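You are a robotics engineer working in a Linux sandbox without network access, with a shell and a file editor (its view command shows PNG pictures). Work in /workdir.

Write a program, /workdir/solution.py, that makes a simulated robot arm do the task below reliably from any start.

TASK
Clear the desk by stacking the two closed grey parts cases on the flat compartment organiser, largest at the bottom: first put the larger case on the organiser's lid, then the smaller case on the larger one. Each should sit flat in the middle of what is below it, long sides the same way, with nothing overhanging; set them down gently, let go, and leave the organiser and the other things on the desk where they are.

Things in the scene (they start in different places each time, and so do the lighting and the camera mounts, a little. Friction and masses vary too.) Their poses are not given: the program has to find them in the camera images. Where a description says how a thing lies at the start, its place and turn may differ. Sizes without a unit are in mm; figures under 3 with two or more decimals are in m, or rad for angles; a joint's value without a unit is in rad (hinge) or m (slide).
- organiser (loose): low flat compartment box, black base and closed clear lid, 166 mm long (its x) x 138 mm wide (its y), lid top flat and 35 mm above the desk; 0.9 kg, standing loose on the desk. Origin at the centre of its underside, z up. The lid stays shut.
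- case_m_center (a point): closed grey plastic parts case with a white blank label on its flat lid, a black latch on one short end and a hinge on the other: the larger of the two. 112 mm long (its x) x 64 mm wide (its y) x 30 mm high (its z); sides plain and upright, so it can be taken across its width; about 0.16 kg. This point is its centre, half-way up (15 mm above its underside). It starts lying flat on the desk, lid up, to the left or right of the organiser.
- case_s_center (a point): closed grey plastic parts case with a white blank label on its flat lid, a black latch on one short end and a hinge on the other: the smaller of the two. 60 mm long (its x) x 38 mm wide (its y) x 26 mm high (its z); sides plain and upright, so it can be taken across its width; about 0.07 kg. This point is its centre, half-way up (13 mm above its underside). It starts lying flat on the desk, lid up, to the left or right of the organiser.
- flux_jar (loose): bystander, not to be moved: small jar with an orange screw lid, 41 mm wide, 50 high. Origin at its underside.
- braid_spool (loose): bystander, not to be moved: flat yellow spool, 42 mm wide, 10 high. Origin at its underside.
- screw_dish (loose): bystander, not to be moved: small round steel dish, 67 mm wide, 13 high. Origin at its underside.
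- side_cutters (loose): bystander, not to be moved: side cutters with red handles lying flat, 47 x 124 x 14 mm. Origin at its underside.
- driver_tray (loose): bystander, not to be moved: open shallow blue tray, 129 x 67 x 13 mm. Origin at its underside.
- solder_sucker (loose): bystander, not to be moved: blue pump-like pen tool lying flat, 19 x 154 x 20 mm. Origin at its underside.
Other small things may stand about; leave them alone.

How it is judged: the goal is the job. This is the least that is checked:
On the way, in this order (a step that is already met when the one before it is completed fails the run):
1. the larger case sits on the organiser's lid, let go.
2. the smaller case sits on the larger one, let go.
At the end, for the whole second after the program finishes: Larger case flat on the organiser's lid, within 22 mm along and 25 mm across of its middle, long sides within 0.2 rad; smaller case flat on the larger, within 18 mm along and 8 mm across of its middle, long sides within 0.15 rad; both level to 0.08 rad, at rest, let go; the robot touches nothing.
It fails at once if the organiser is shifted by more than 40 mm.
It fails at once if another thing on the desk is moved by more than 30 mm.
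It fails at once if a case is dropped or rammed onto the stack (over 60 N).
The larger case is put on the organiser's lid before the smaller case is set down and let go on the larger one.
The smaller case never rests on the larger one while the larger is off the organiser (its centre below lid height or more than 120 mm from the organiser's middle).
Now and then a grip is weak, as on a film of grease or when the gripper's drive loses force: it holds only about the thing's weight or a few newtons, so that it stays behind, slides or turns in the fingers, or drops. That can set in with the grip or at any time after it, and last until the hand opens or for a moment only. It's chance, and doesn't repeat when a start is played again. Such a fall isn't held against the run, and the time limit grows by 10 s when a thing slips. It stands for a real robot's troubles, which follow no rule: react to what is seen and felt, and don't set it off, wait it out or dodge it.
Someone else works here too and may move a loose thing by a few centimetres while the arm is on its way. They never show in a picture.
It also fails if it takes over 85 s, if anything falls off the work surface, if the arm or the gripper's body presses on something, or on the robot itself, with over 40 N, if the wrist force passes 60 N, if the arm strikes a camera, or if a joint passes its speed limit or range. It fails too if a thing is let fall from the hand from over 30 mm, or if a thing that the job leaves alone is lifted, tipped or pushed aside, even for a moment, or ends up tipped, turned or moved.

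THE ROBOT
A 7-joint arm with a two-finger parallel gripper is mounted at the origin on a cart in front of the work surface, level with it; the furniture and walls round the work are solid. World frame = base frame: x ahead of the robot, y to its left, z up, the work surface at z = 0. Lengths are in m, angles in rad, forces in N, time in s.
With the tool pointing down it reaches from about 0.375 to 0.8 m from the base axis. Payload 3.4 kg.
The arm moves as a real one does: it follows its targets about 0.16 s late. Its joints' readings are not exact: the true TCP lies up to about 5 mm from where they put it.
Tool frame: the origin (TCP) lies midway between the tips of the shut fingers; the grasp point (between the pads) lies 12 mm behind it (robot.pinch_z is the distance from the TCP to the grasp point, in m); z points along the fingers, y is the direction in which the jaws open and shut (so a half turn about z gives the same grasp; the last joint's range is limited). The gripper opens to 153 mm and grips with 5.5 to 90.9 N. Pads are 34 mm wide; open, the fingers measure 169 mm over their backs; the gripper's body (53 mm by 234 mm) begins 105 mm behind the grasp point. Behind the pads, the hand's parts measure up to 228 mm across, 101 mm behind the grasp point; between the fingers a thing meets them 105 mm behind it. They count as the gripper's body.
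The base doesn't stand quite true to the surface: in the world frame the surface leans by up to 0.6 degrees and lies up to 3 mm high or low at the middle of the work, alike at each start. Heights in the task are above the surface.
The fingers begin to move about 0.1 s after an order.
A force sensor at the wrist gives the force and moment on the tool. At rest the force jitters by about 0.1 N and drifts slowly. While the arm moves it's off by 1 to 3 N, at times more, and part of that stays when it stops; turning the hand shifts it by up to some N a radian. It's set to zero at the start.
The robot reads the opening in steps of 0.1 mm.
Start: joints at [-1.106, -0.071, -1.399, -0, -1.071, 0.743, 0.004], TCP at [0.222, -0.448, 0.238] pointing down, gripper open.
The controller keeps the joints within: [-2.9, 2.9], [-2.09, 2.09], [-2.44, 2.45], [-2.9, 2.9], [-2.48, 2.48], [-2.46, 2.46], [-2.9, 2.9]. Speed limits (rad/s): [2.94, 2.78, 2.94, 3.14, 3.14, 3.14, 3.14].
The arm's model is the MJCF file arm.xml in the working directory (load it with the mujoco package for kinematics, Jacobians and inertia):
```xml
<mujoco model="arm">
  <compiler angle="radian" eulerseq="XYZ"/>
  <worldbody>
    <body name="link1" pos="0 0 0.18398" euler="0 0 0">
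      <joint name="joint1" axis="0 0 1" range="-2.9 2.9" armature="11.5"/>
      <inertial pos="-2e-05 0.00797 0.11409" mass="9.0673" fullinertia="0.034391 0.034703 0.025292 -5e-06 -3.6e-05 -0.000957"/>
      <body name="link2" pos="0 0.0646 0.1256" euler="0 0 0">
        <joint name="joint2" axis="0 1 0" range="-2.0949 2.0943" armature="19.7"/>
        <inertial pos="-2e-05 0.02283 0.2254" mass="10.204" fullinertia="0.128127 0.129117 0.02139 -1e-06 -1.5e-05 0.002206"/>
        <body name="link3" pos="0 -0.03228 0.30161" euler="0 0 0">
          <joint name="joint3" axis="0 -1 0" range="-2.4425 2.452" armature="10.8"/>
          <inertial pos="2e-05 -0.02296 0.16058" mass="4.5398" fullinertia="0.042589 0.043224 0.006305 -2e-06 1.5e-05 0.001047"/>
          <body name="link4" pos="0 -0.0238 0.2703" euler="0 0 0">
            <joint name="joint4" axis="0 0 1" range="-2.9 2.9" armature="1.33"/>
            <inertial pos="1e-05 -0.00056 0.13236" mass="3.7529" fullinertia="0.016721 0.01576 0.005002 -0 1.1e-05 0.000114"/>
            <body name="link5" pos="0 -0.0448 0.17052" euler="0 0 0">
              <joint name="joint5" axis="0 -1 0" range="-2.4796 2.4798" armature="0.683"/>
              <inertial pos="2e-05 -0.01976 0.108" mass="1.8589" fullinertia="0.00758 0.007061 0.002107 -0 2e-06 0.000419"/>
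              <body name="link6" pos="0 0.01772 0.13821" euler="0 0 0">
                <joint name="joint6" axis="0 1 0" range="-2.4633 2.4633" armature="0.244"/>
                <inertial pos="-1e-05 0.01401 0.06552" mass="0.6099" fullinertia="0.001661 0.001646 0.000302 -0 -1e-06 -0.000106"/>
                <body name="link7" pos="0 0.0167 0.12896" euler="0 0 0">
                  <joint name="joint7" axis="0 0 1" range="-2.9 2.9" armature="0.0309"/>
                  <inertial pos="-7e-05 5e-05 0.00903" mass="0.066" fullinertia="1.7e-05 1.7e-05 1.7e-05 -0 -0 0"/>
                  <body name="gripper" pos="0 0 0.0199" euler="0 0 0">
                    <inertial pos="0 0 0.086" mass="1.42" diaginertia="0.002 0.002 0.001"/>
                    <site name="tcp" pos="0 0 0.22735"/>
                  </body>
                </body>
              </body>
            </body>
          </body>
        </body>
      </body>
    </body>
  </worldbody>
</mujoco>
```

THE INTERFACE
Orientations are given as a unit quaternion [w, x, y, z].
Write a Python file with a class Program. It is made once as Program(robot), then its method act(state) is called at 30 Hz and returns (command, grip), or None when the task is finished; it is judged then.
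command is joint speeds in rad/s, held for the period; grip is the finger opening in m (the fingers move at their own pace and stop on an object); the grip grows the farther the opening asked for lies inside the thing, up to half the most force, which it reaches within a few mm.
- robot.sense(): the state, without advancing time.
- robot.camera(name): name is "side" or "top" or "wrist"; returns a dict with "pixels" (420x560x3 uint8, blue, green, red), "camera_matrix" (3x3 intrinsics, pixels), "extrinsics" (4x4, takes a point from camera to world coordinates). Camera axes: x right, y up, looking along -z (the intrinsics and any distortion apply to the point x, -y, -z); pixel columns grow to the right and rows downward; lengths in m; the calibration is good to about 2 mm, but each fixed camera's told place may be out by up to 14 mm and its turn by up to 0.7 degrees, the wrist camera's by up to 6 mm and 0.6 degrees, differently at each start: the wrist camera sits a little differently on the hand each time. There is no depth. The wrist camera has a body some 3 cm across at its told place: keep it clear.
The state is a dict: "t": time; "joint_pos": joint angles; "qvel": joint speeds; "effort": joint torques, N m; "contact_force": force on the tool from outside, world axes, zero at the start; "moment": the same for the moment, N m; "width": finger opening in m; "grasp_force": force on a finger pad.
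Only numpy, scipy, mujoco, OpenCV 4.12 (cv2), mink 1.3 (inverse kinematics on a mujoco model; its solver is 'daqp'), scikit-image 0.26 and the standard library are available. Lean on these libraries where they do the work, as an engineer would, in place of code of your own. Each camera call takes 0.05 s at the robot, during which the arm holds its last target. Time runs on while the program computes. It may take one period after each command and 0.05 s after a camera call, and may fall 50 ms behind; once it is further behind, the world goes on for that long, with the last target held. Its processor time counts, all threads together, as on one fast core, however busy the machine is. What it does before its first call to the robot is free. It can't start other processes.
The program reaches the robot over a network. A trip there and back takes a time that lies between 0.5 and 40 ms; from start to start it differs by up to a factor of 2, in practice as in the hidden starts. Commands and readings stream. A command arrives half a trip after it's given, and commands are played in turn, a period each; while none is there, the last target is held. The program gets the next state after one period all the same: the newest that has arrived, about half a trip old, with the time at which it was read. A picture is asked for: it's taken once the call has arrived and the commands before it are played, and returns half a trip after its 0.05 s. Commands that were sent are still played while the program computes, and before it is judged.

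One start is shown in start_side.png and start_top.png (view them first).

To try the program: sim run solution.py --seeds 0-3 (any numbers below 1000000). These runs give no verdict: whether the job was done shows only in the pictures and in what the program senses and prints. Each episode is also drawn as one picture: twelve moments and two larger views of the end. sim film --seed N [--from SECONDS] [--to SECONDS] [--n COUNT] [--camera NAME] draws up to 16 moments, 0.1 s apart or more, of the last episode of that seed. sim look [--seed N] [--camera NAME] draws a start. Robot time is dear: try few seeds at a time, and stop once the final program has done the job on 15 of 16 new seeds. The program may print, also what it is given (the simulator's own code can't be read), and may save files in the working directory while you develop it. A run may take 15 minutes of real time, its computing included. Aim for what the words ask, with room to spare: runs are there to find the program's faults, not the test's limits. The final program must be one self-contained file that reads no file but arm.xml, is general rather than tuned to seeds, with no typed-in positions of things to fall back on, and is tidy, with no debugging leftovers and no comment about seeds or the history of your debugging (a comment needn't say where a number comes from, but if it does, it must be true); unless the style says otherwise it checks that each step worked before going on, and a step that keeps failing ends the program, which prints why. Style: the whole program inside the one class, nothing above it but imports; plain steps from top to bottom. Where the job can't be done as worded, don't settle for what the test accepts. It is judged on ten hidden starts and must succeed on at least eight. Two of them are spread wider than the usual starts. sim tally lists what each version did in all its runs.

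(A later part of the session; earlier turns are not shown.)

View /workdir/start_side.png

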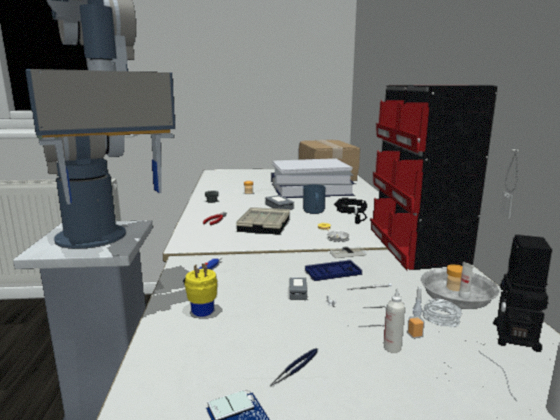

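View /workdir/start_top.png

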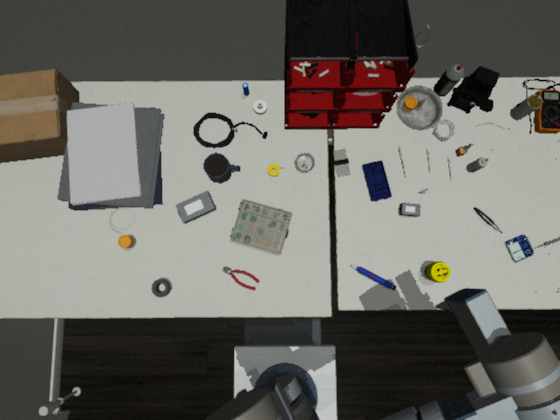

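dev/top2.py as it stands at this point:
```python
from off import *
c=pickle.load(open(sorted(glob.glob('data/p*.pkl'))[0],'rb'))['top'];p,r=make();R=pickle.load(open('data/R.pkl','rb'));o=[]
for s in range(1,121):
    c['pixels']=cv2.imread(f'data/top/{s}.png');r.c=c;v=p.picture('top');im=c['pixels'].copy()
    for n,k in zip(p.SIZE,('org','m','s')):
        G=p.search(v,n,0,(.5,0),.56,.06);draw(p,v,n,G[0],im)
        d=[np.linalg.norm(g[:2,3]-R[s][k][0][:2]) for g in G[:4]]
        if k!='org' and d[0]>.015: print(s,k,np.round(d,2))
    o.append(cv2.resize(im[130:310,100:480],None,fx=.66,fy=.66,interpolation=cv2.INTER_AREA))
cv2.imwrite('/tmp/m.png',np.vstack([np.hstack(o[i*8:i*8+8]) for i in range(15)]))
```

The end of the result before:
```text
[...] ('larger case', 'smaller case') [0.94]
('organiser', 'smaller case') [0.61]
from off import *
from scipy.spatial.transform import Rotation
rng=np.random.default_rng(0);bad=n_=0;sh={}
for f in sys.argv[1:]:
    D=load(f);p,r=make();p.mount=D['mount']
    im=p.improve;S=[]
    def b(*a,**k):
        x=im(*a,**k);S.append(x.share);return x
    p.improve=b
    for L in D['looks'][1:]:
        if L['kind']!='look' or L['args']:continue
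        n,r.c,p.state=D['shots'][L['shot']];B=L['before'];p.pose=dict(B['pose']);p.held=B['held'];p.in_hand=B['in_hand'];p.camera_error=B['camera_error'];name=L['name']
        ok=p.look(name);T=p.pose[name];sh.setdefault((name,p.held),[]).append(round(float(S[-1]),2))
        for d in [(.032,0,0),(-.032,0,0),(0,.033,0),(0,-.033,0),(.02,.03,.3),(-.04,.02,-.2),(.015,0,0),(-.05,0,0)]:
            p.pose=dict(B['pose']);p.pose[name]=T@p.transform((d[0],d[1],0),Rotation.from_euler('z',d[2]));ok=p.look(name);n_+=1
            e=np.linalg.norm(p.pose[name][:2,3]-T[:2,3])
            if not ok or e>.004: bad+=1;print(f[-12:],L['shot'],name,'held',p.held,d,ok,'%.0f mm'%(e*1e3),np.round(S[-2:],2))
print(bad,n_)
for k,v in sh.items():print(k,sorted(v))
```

```bash
cd /workdir && cp solution.py dev/final_v2.py && sim run solution.py --seeds 302,310-312
```

```text
seed 302: ran (39.65 s, 4.37 s of it while the program computed)
  peaks (forces smoothed over 0.04 s; joint_speed as a share of its limit): {'wrist_N': 12.54, 'joint_speed': 0.33}; upsets: ['case_m was moved 35 mm at 5.5 s']
  printed:
    21.3 s: the larger case lies -0.8 mm along, -0.4 mm across and -0.011 rad from the middle of the organiser
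    37.6 s: the smaller case lies -0.6 mm along, -0.4 mm across and 0.002 rad from the middle of the larger case
    37.6 s: both cases are stacked
seed 310: ran (40.81 s, 4.03 s of it while the program computed)
  peaks (forces smoothed over 0.04 s; joint_speed as a share of its limit): {'wrist_N': 12.34, 'joint_speed': 0.46}
  printed:
    20.7 s: the larger case lies 4.3 mm along, 0.3 mm across and 0.007 rad from the middle of the organiser
    38.8 s: the smaller case lies -2.4 mm along, -0.3 mm across and -0.019 rad from the middle of the larger case
    38.8 s: both cases are stacked
seed 311: ran (39.49 s, 4.45 s of it while the program computed)
  peaks (forces smoothed over 0.04 s; joint_speed as a share of its limit): {'wrist_N': 13.41, 'joint_speed': 0.48}
  printed:
    20.4 s: the larger case lies 0.3 mm along, -0.7 mm across and -0.006 rad from the middle of the organiser
    37.5 s: the smaller case lies 2.5 mm along, 0.4 mm across and -0.001 rad from the middle of the larger case
    37.5 s: both cases are stacked
seed 312: ran (47.9 s, 4.6 s of it while the program computed)
  peaks (forces smoothed over 0.04 s; joint_speed as a share of its limit): {'wrist_N': 13.4, 'joint_speed': 0.36}; upsets: ['case_m was moved 31 mm at 5.5 s']
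  printed:
    12.0 s: the grip on the larger case is too weak to carry it
    12.1 s: the larger case slipped out of the fingers
    28.9 s: the larger case lies 1.9 mm along, -0.0 mm across and 0.001 rad from the middle of the organiser
    45.9 s: the smaller case lies 1.1 mm along, -0.2 mm across and -0.006 rad from the middle of the larger case
    45.9 s: both cases are stacked
seed 302 drawn, picture: /workdir/pics/film_33_302.png
seed 310 drawn, picture: /workdir/pics/film_33_310.png
seed 311 drawn, picture: /workdir/pics/film_33_311.png
seed 312 drawn, picture: /workdir/pics/film_33_312.png
4 run
```

```bash
cd /workdir && cat > dev/ends.py <<'E'
import sys,glob,cv2,numpy as np,os
o=[]
for s in sys.argv[1:]:
    f=max(glob.glob(f'/workdir/pics/film_*_{s}.png'),key=os.path.getmtime);im=cv2.imread(f)
    a=np.hstack([im[675:1020,100:500],im[735:1080,660:1140],cv2.resize(im[500:620,960:1120],(460,345))]);cv2.putText(a,s,(5,40),0,1,(0,0,255),2);o.append(a)
cv2.imwrite('/tmp/m.png',np.vstack(o))
E
python dev/ends.py 302 310 311 312; sim run solution.py --seeds 313-316
```

View /tmp/m.png

```text
seed 313: ran (39.25 s, 4.03 s of it while the program computed)
  peaks (forces smoothed over 0.04 s; joint_speed as a share of its limit): {'wrist_N': 12.49, 'joint_speed': 0.58}; upsets: ['case_m was moved 16 mm at 1.5 s']
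  printed:
    20.7 s: the larger case lies 1.2 mm along, 0.5 mm across and -0.004 rad from the middle of the organiser
    37.2 s: the smaller case lies -1.1 mm along, -0.4 mm across and -0.001 rad from the middle of the larger case
    37.2 s: both cases are stacked
seed 314: ran (48.04 s, 4.4 s of it while the program computed)
  peaks (forces smoothed over 0.04 s; joint_speed as a share of its limit): {'wrist_N': 11.69, 'joint_speed': 0.31}; upsets: ['case_m was moved 18 mm at 5.3 s']
  printed:
    20.5 s: the larger case lies 0.4 mm along, 0.1 mm across and -0.003 rad from the middle of the organiser
    28.8 s: the smaller case slipped out of the fingers
    46.0 s: the smaller case lies 2.0 mm along, 0.5 mm across and 0.023 rad from the middle of the larger case
    46.0 s: both cases are stacked
seed 315: ran (41.65 s, 4.08 s of it while the program computed)
  peaks (forces smoothed over 0.04 s; joint_speed as a share of its limit): {'wrist_N': 13.19, 'joint_speed': 0.59}
  printed:
    22.2 s: the larger case lies 1.5 mm along, -0.6 mm across and -0.004 rad from the middle of the organiser
    39.7 s: the smaller case lies -1.7 mm along, -0.0 mm across and -0.001 rad from the middle of the larger case
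    39.7 s: both cases are stacked
seed 316: ran (40.28 s, 4.43 s of it while the program computed)
  peaks (forces smoothed over 0.04 s; joint_speed as a share of its limit): {'wrist_N': 11.41, 'joint_speed': 0.69}; upsets: ['case_m was moved 19 mm at 6.0 s']
  printed:
    21.1 s: the larger case lies 1.3 mm along, -0.2 mm across and -0.005 rad from the middle of the organiser
    38.3 s: the smaller case lies -1.2 mm along, 0.6 mm across and 0.004 rad from the middle of the larger case
    38.3 s: both cases are stacked
seed 313 drawn, picture: /workdir/pics/film_37_313.png
seed 314 drawn, picture: /workdir/pics/film_37_314.png
seed 315 drawn, picture: /workdir/pics/film_37_315.png
seed 316 drawn, picture: /workdir/pics/film_37_316.png
4 run
```

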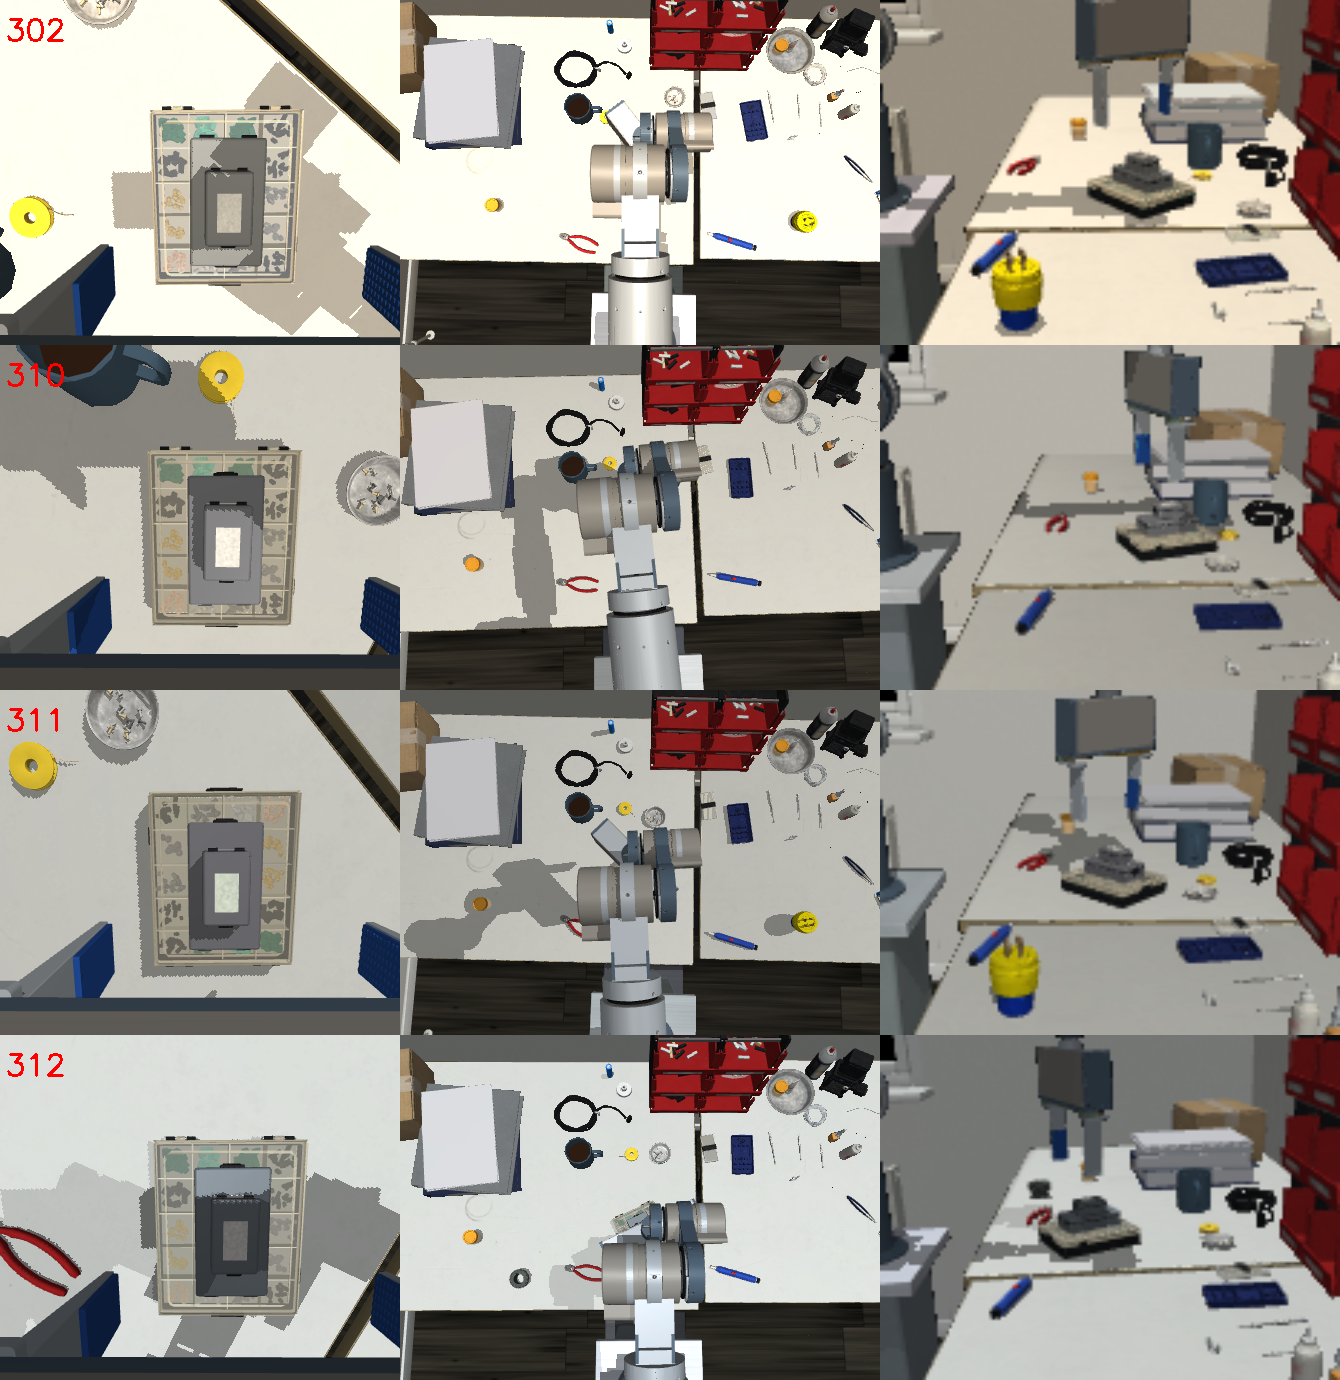

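```bash
cd /workdir && sim run solution.py --seeds 317-320; python dev/ends.py 313 314 315 316; cp /tmp/m.png /tmp/a.png; python dev/ends.py 317 318 319 320
```

View /tmp/a.png

View /tmp/m.png

```text
seed 317: ran (41.78 s, 4.44 s of it while the program computed)
  peaks (forces smoothed over 0.04 s; joint_speed as a share of its limit): {'wrist_N': 12.36, 'joint_speed': 0.45}; upsets: ['case_m was moved 32 mm at 2.3 s']
  printed:
    22.9 s: the larger case lies 1.0 mm along, -0.1 mm across and -0.001 rad from the middle of the organiser
    39.8 s: the smaller case lies -0.1 mm along, 0.2 mm across and -0.003 rad from the middle of the larger case
    39.8 s: both cases are stacked
seed 318: ran (39.33 s, 4.27 s of it while the program computed)
  peaks (forces smoothed over 0.04 s; joint_speed as a share of its limit): {'wrist_N': 11.81, 'joint_speed': 0.69}
  printed:
    20.0 s: the larger case lies -0.1 mm along, -0.3 mm across and -0.008 rad from the middle of the organiser
    37.3 s: the smaller case lies 6.3 mm along, 0.0 mm across and -0.013 rad from the middle of the larger case
    37.3 s: both cases are stacked
seed 319: ran (40.46 s, 4.19 s of it while the program computed)
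  peaks (forces smoothed over 0.04 s; joint_speed as a share of its limit): {'wrist_N': 12.65, 'joint_speed': 0.34}; upsets: ['case_m was moved 15 mm at 6.4 s']
  printed:
    22.6 s: the larger case lies -0.9 mm along, -1.4 mm across and -0.010 rad from the middle of the organiser
    38.5 s: the smaller case lies -0.0 mm along, -0.4 mm across and -0.011 rad from the middle of the larger case
    38.5 s: both cases are stacked
seed 320: ran (38.28 s, 4.33 s of it while the program computed)
  peaks (forces smoothed over 0.04 s; joint_speed as a share of its limit): {'wrist_N': 13.35, 'joint_speed': 0.47}
  printed:
    19.8 s: the larger case lies -0.3 mm along, -0.7 mm across and -0.013 rad from the middle of the organiser
    36.2 s: the smaller case lies 1.1 mm along, 0.4 mm across and 0.009 rad from the middle of the larger case
    36.2 s: both cases are stacked
seed 317 drawn, picture: /workdir/pics/film_41_317.png
seed 318 drawn, picture: /workdir/pics/film_41_318.png
seed 319 drawn, picture: /workdir/pics/film_41_319.png
seed 320 drawn, picture: /workdir/pics/film_41_320.png
4 run
```

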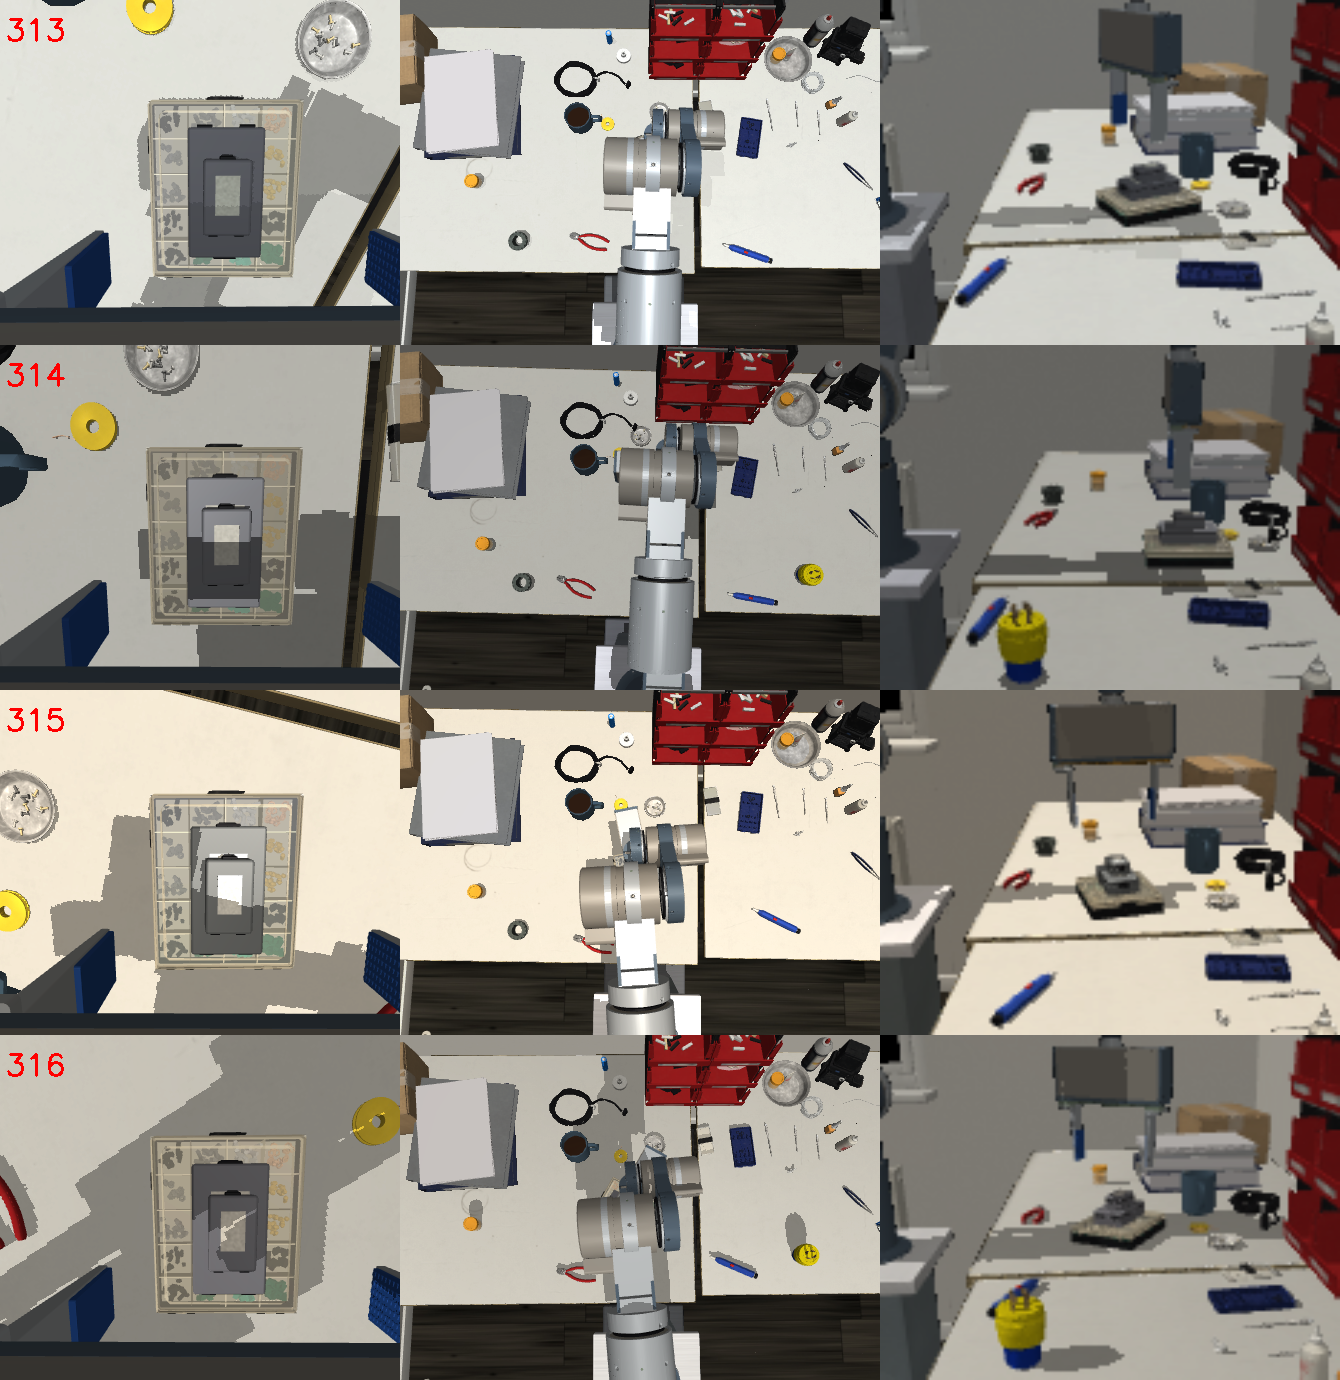

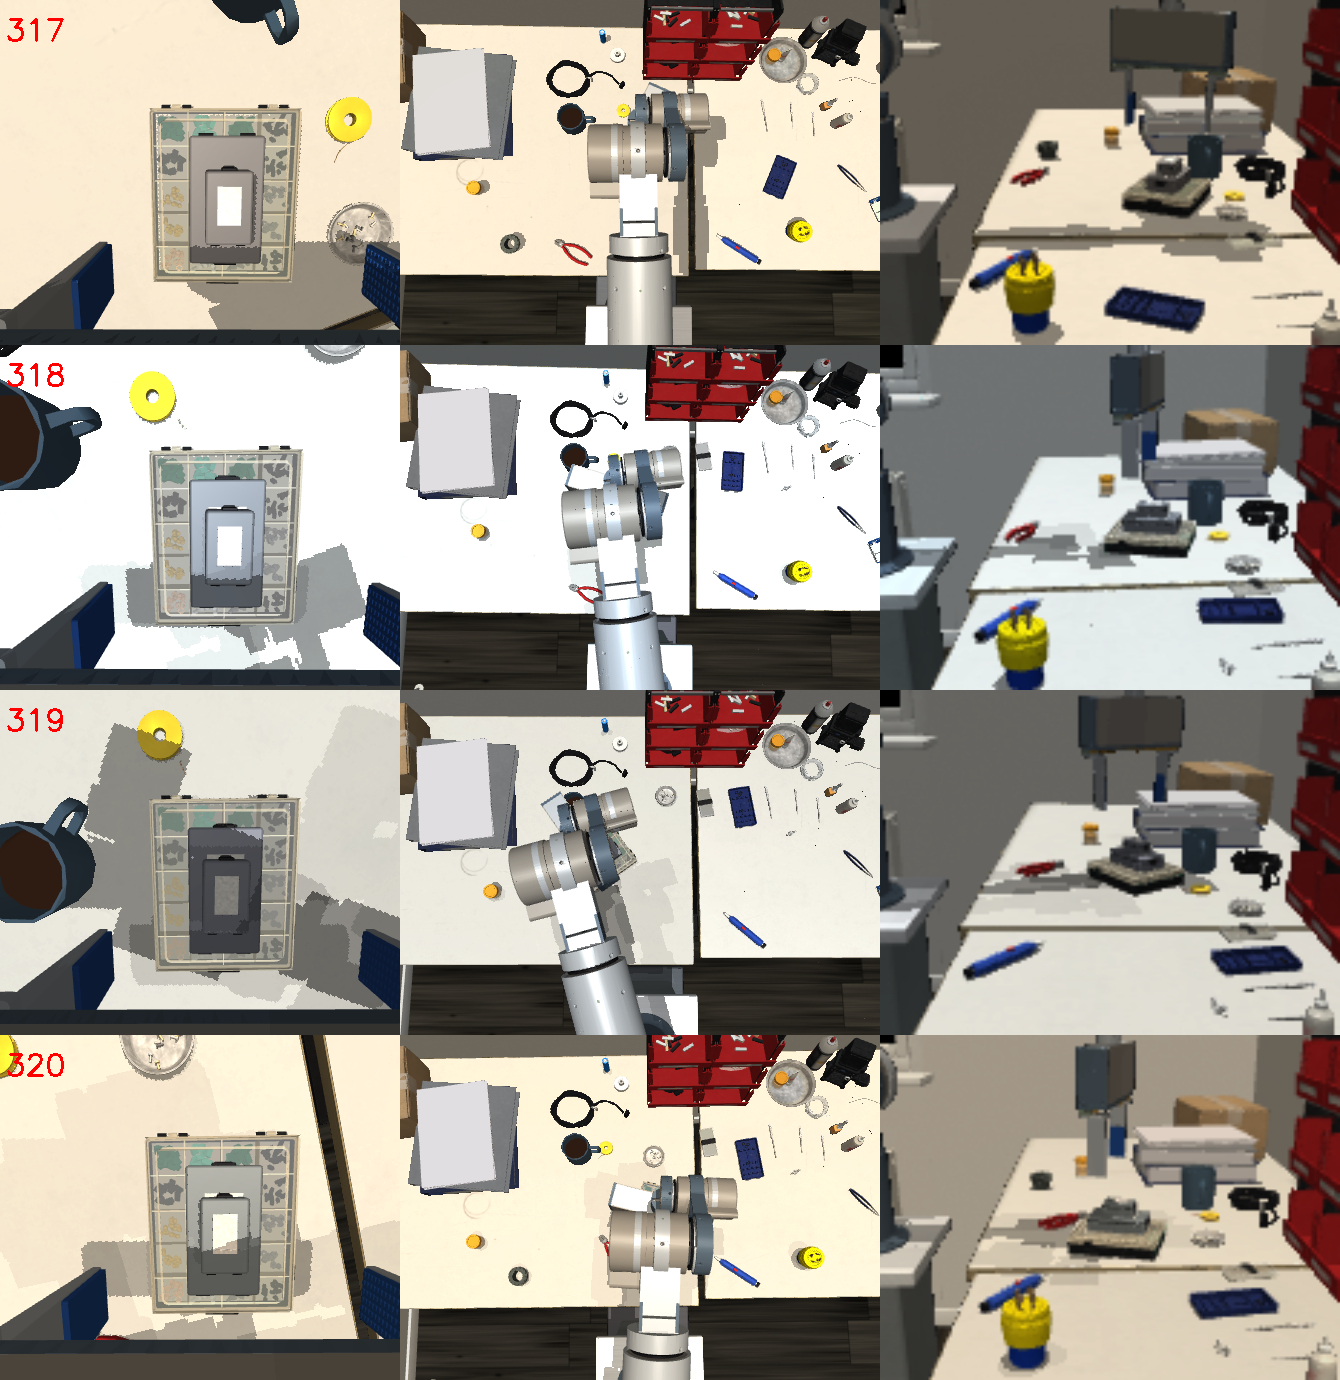

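```bash
cd /workdir && sim run solution.py --seeds 321-325; python dev/ends.py 321 322 323 324 325; sim tally | tail -5; cmp solution.py dev/final_v2.py
```

View /tmp/m.png

```text
seed 321: ran (41.31 s, 4.24 s of it while the program computed)
  peaks (forces smoothed over 0.04 s; joint_speed as a share of its limit): {'wrist_N': 14.65, 'joint_speed': 0.37}
  printed:
    21.9 s: the larger case lies 2.0 mm along, 0.2 mm across and -0.005 rad from the middle of the organiser
    39.3 s: the smaller case lies 0.4 mm along, 0.3 mm across and -0.017 rad from the middle of the larger case
    39.3 s: both cases are stacked
seed 322: ran (38.73 s, 4.33 s of it while the program computed)
  peaks (forces smoothed over 0.04 s; joint_speed as a share of its limit): {'wrist_N': 13.48, 'joint_speed': 0.37}
  printed:
    20.1 s: the larger case lies 1.6 mm along, -0.7 mm across and -0.010 rad from the middle of the organiser
    36.6 s: the smaller case lies -1.4 mm along, -0.7 mm across and -0.011 rad from the middle of the larger case
    36.6 s: both cases are stacked
seed 323: ran (42.35 s, 4.32 s of it while the program computed)
  peaks (forces smoothed over 0.04 s; joint_speed as a share of its limit): {'wrist_N': 11.88, 'joint_speed': 0.5}
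  printed:
    22.1 s: the larger case lies -1.6 mm along, -0.7 mm across and -0.003 rad from the middle of the organiser
    40.3 s: the smaller case lies 4.4 mm along, -0.7 mm across and 0.000 rad from the middle of the larger case
    40.3 s: both cases are stacked
seed 324: ran (48.03 s, 4.53 s of it while the program computed)
  peaks (forces smoothed over 0.04 s; joint_speed as a share of its limit): {'wrist_N': 12.21, 'joint_speed': 0.69}
  printed:
    11.9 s: the larger case slipped out of the fingers
    27.7 s: the larger case lies -0.4 mm along, -0.2 mm across and -0.009 rad from the middle of the organiser
    46.0 s: the smaller case lies -3.1 mm along, -0.1 mm across and -0.006 rad from the middle of the larger case
    46.0 s: both cases are stacked
seed 325: ran (38.37 s, 4.1 s of it while the program computed)
  peaks (forces smoothed over 0.04 s; joint_speed as a share of its limit): {'wrist_N': 13.08, 'joint_speed': 0.56}; upsets: ['case_m was moved 24 mm at 2.0 s']
  printed:
    19.6 s: the larger case lies 2.2 mm along, 0.3 mm across and -0.002 rad from the middle of the organiser
    36.4 s: the smaller case lies 1.2 mm along, 0.2 mm across and -0.011 rad from the middle of the larger case
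    36.4 s: both cases are stacked
seed 321 drawn, picture: /workdir/pics/film_46_321.png
seed 322 drawn, picture: /workdir/pics/film_46_322.png
seed 323 drawn, picture: /workdir/pics/film_46_323.png
seed 324 drawn, picture: /workdir/pics/film_46_324.png
seed 325 drawn, picture: /workdir/pics/film_46_325.png
5 run
version 9, dev/run.py: 1 runs, on seeds 201; peak wrist force 12 N, highest fall 0 mm, largest shift of a thing to be left alone 0 mm
version 10, dev/run.py: 1 runs, on seeds 203; peak wrist force 45 N, highest fall 2 mm, largest shift of a thing to be left alone 0 mm
version 11, solution.py: 4 runs, on seeds 300-303; peak wrist force 14 N, highest fall 0 mm, largest shift of a thing to be left alone 0 mm
version 12, dev/run.py: 2 runs, on seeds 300,302; peak wrist force 14 N, highest fall 0 mm, largest shift of a thing to be left alone 0 mm
version 13, solution.py as it stands: 17 runs, on seeds 302,310-325; peak wrist force 15 N, highest fall 4 mm, largest shift of a thing to be left alone 0 mm
```

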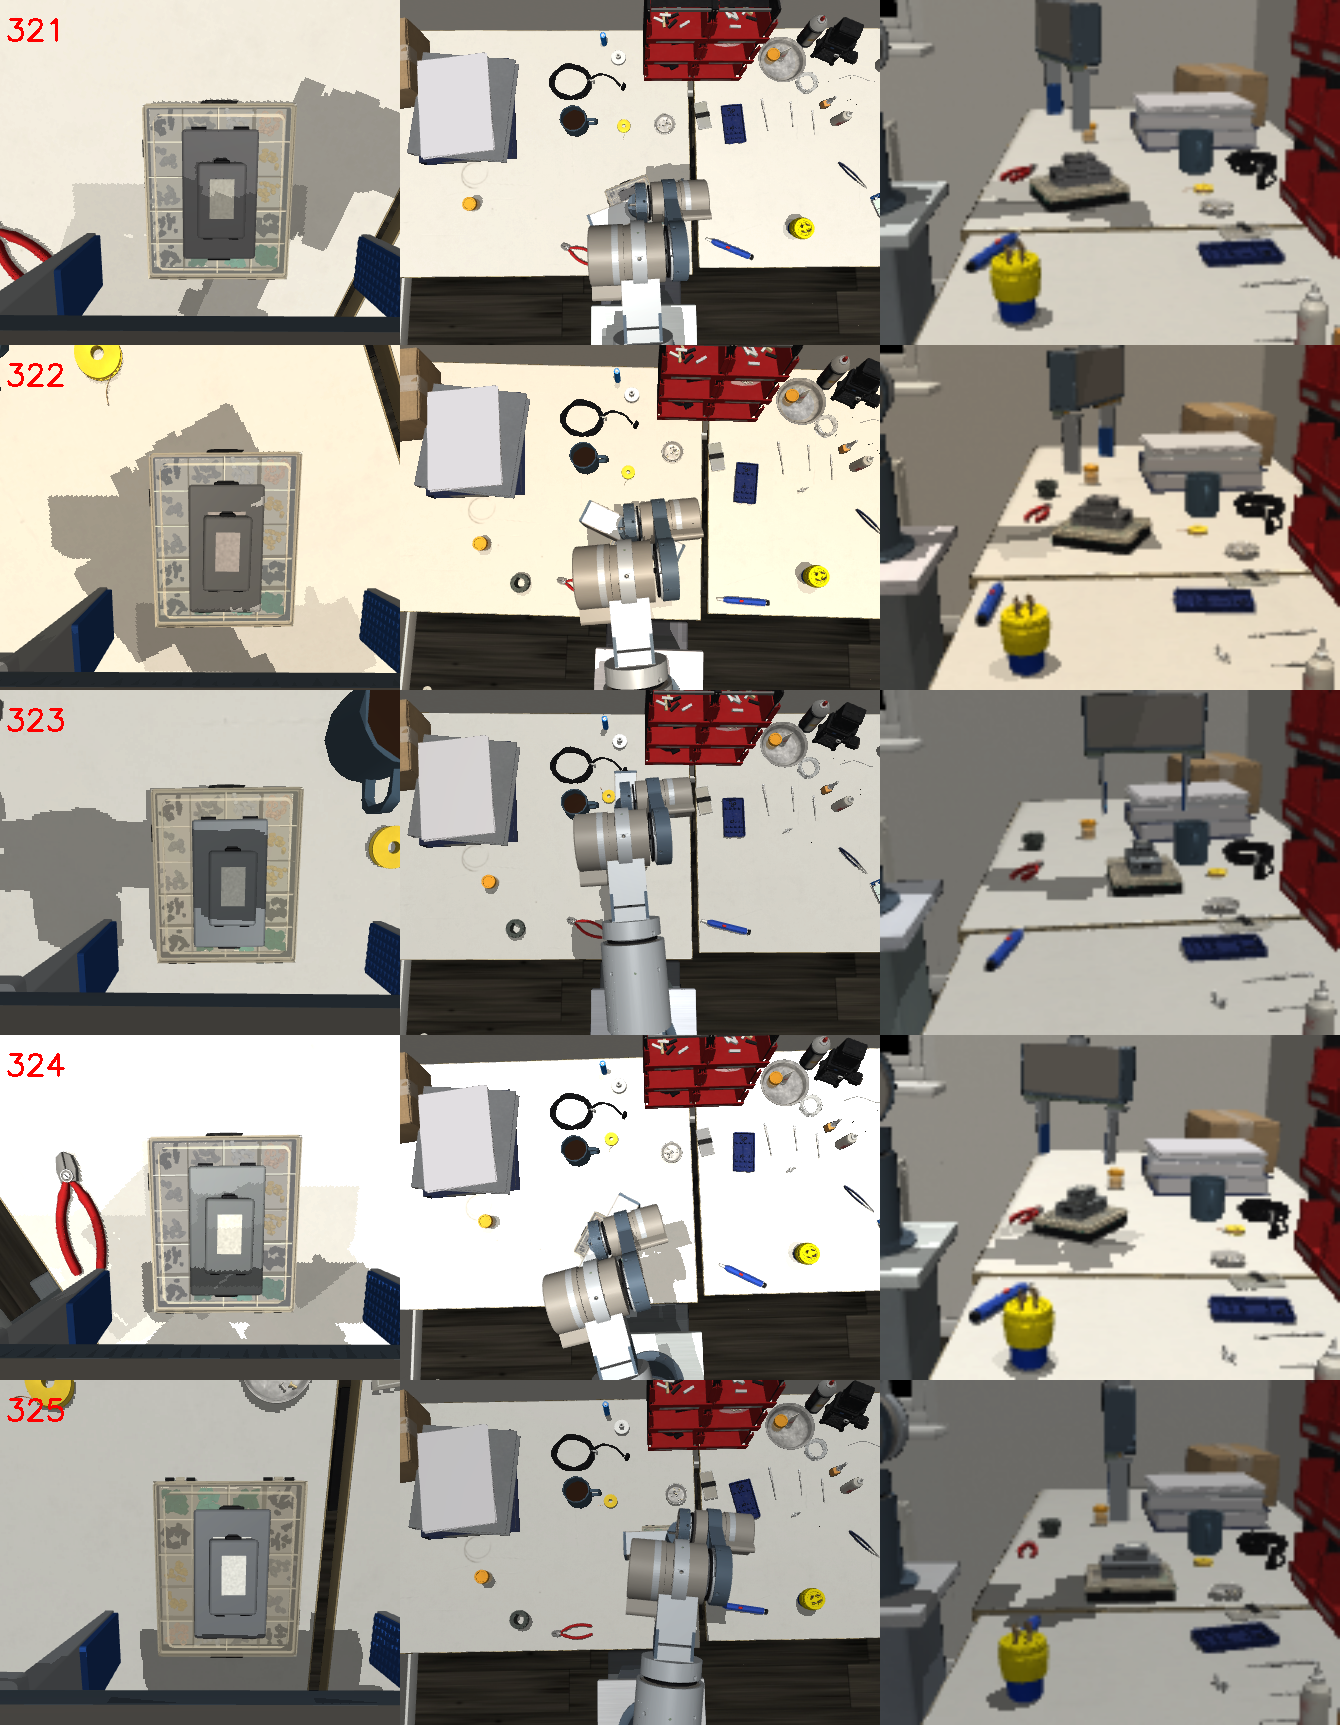

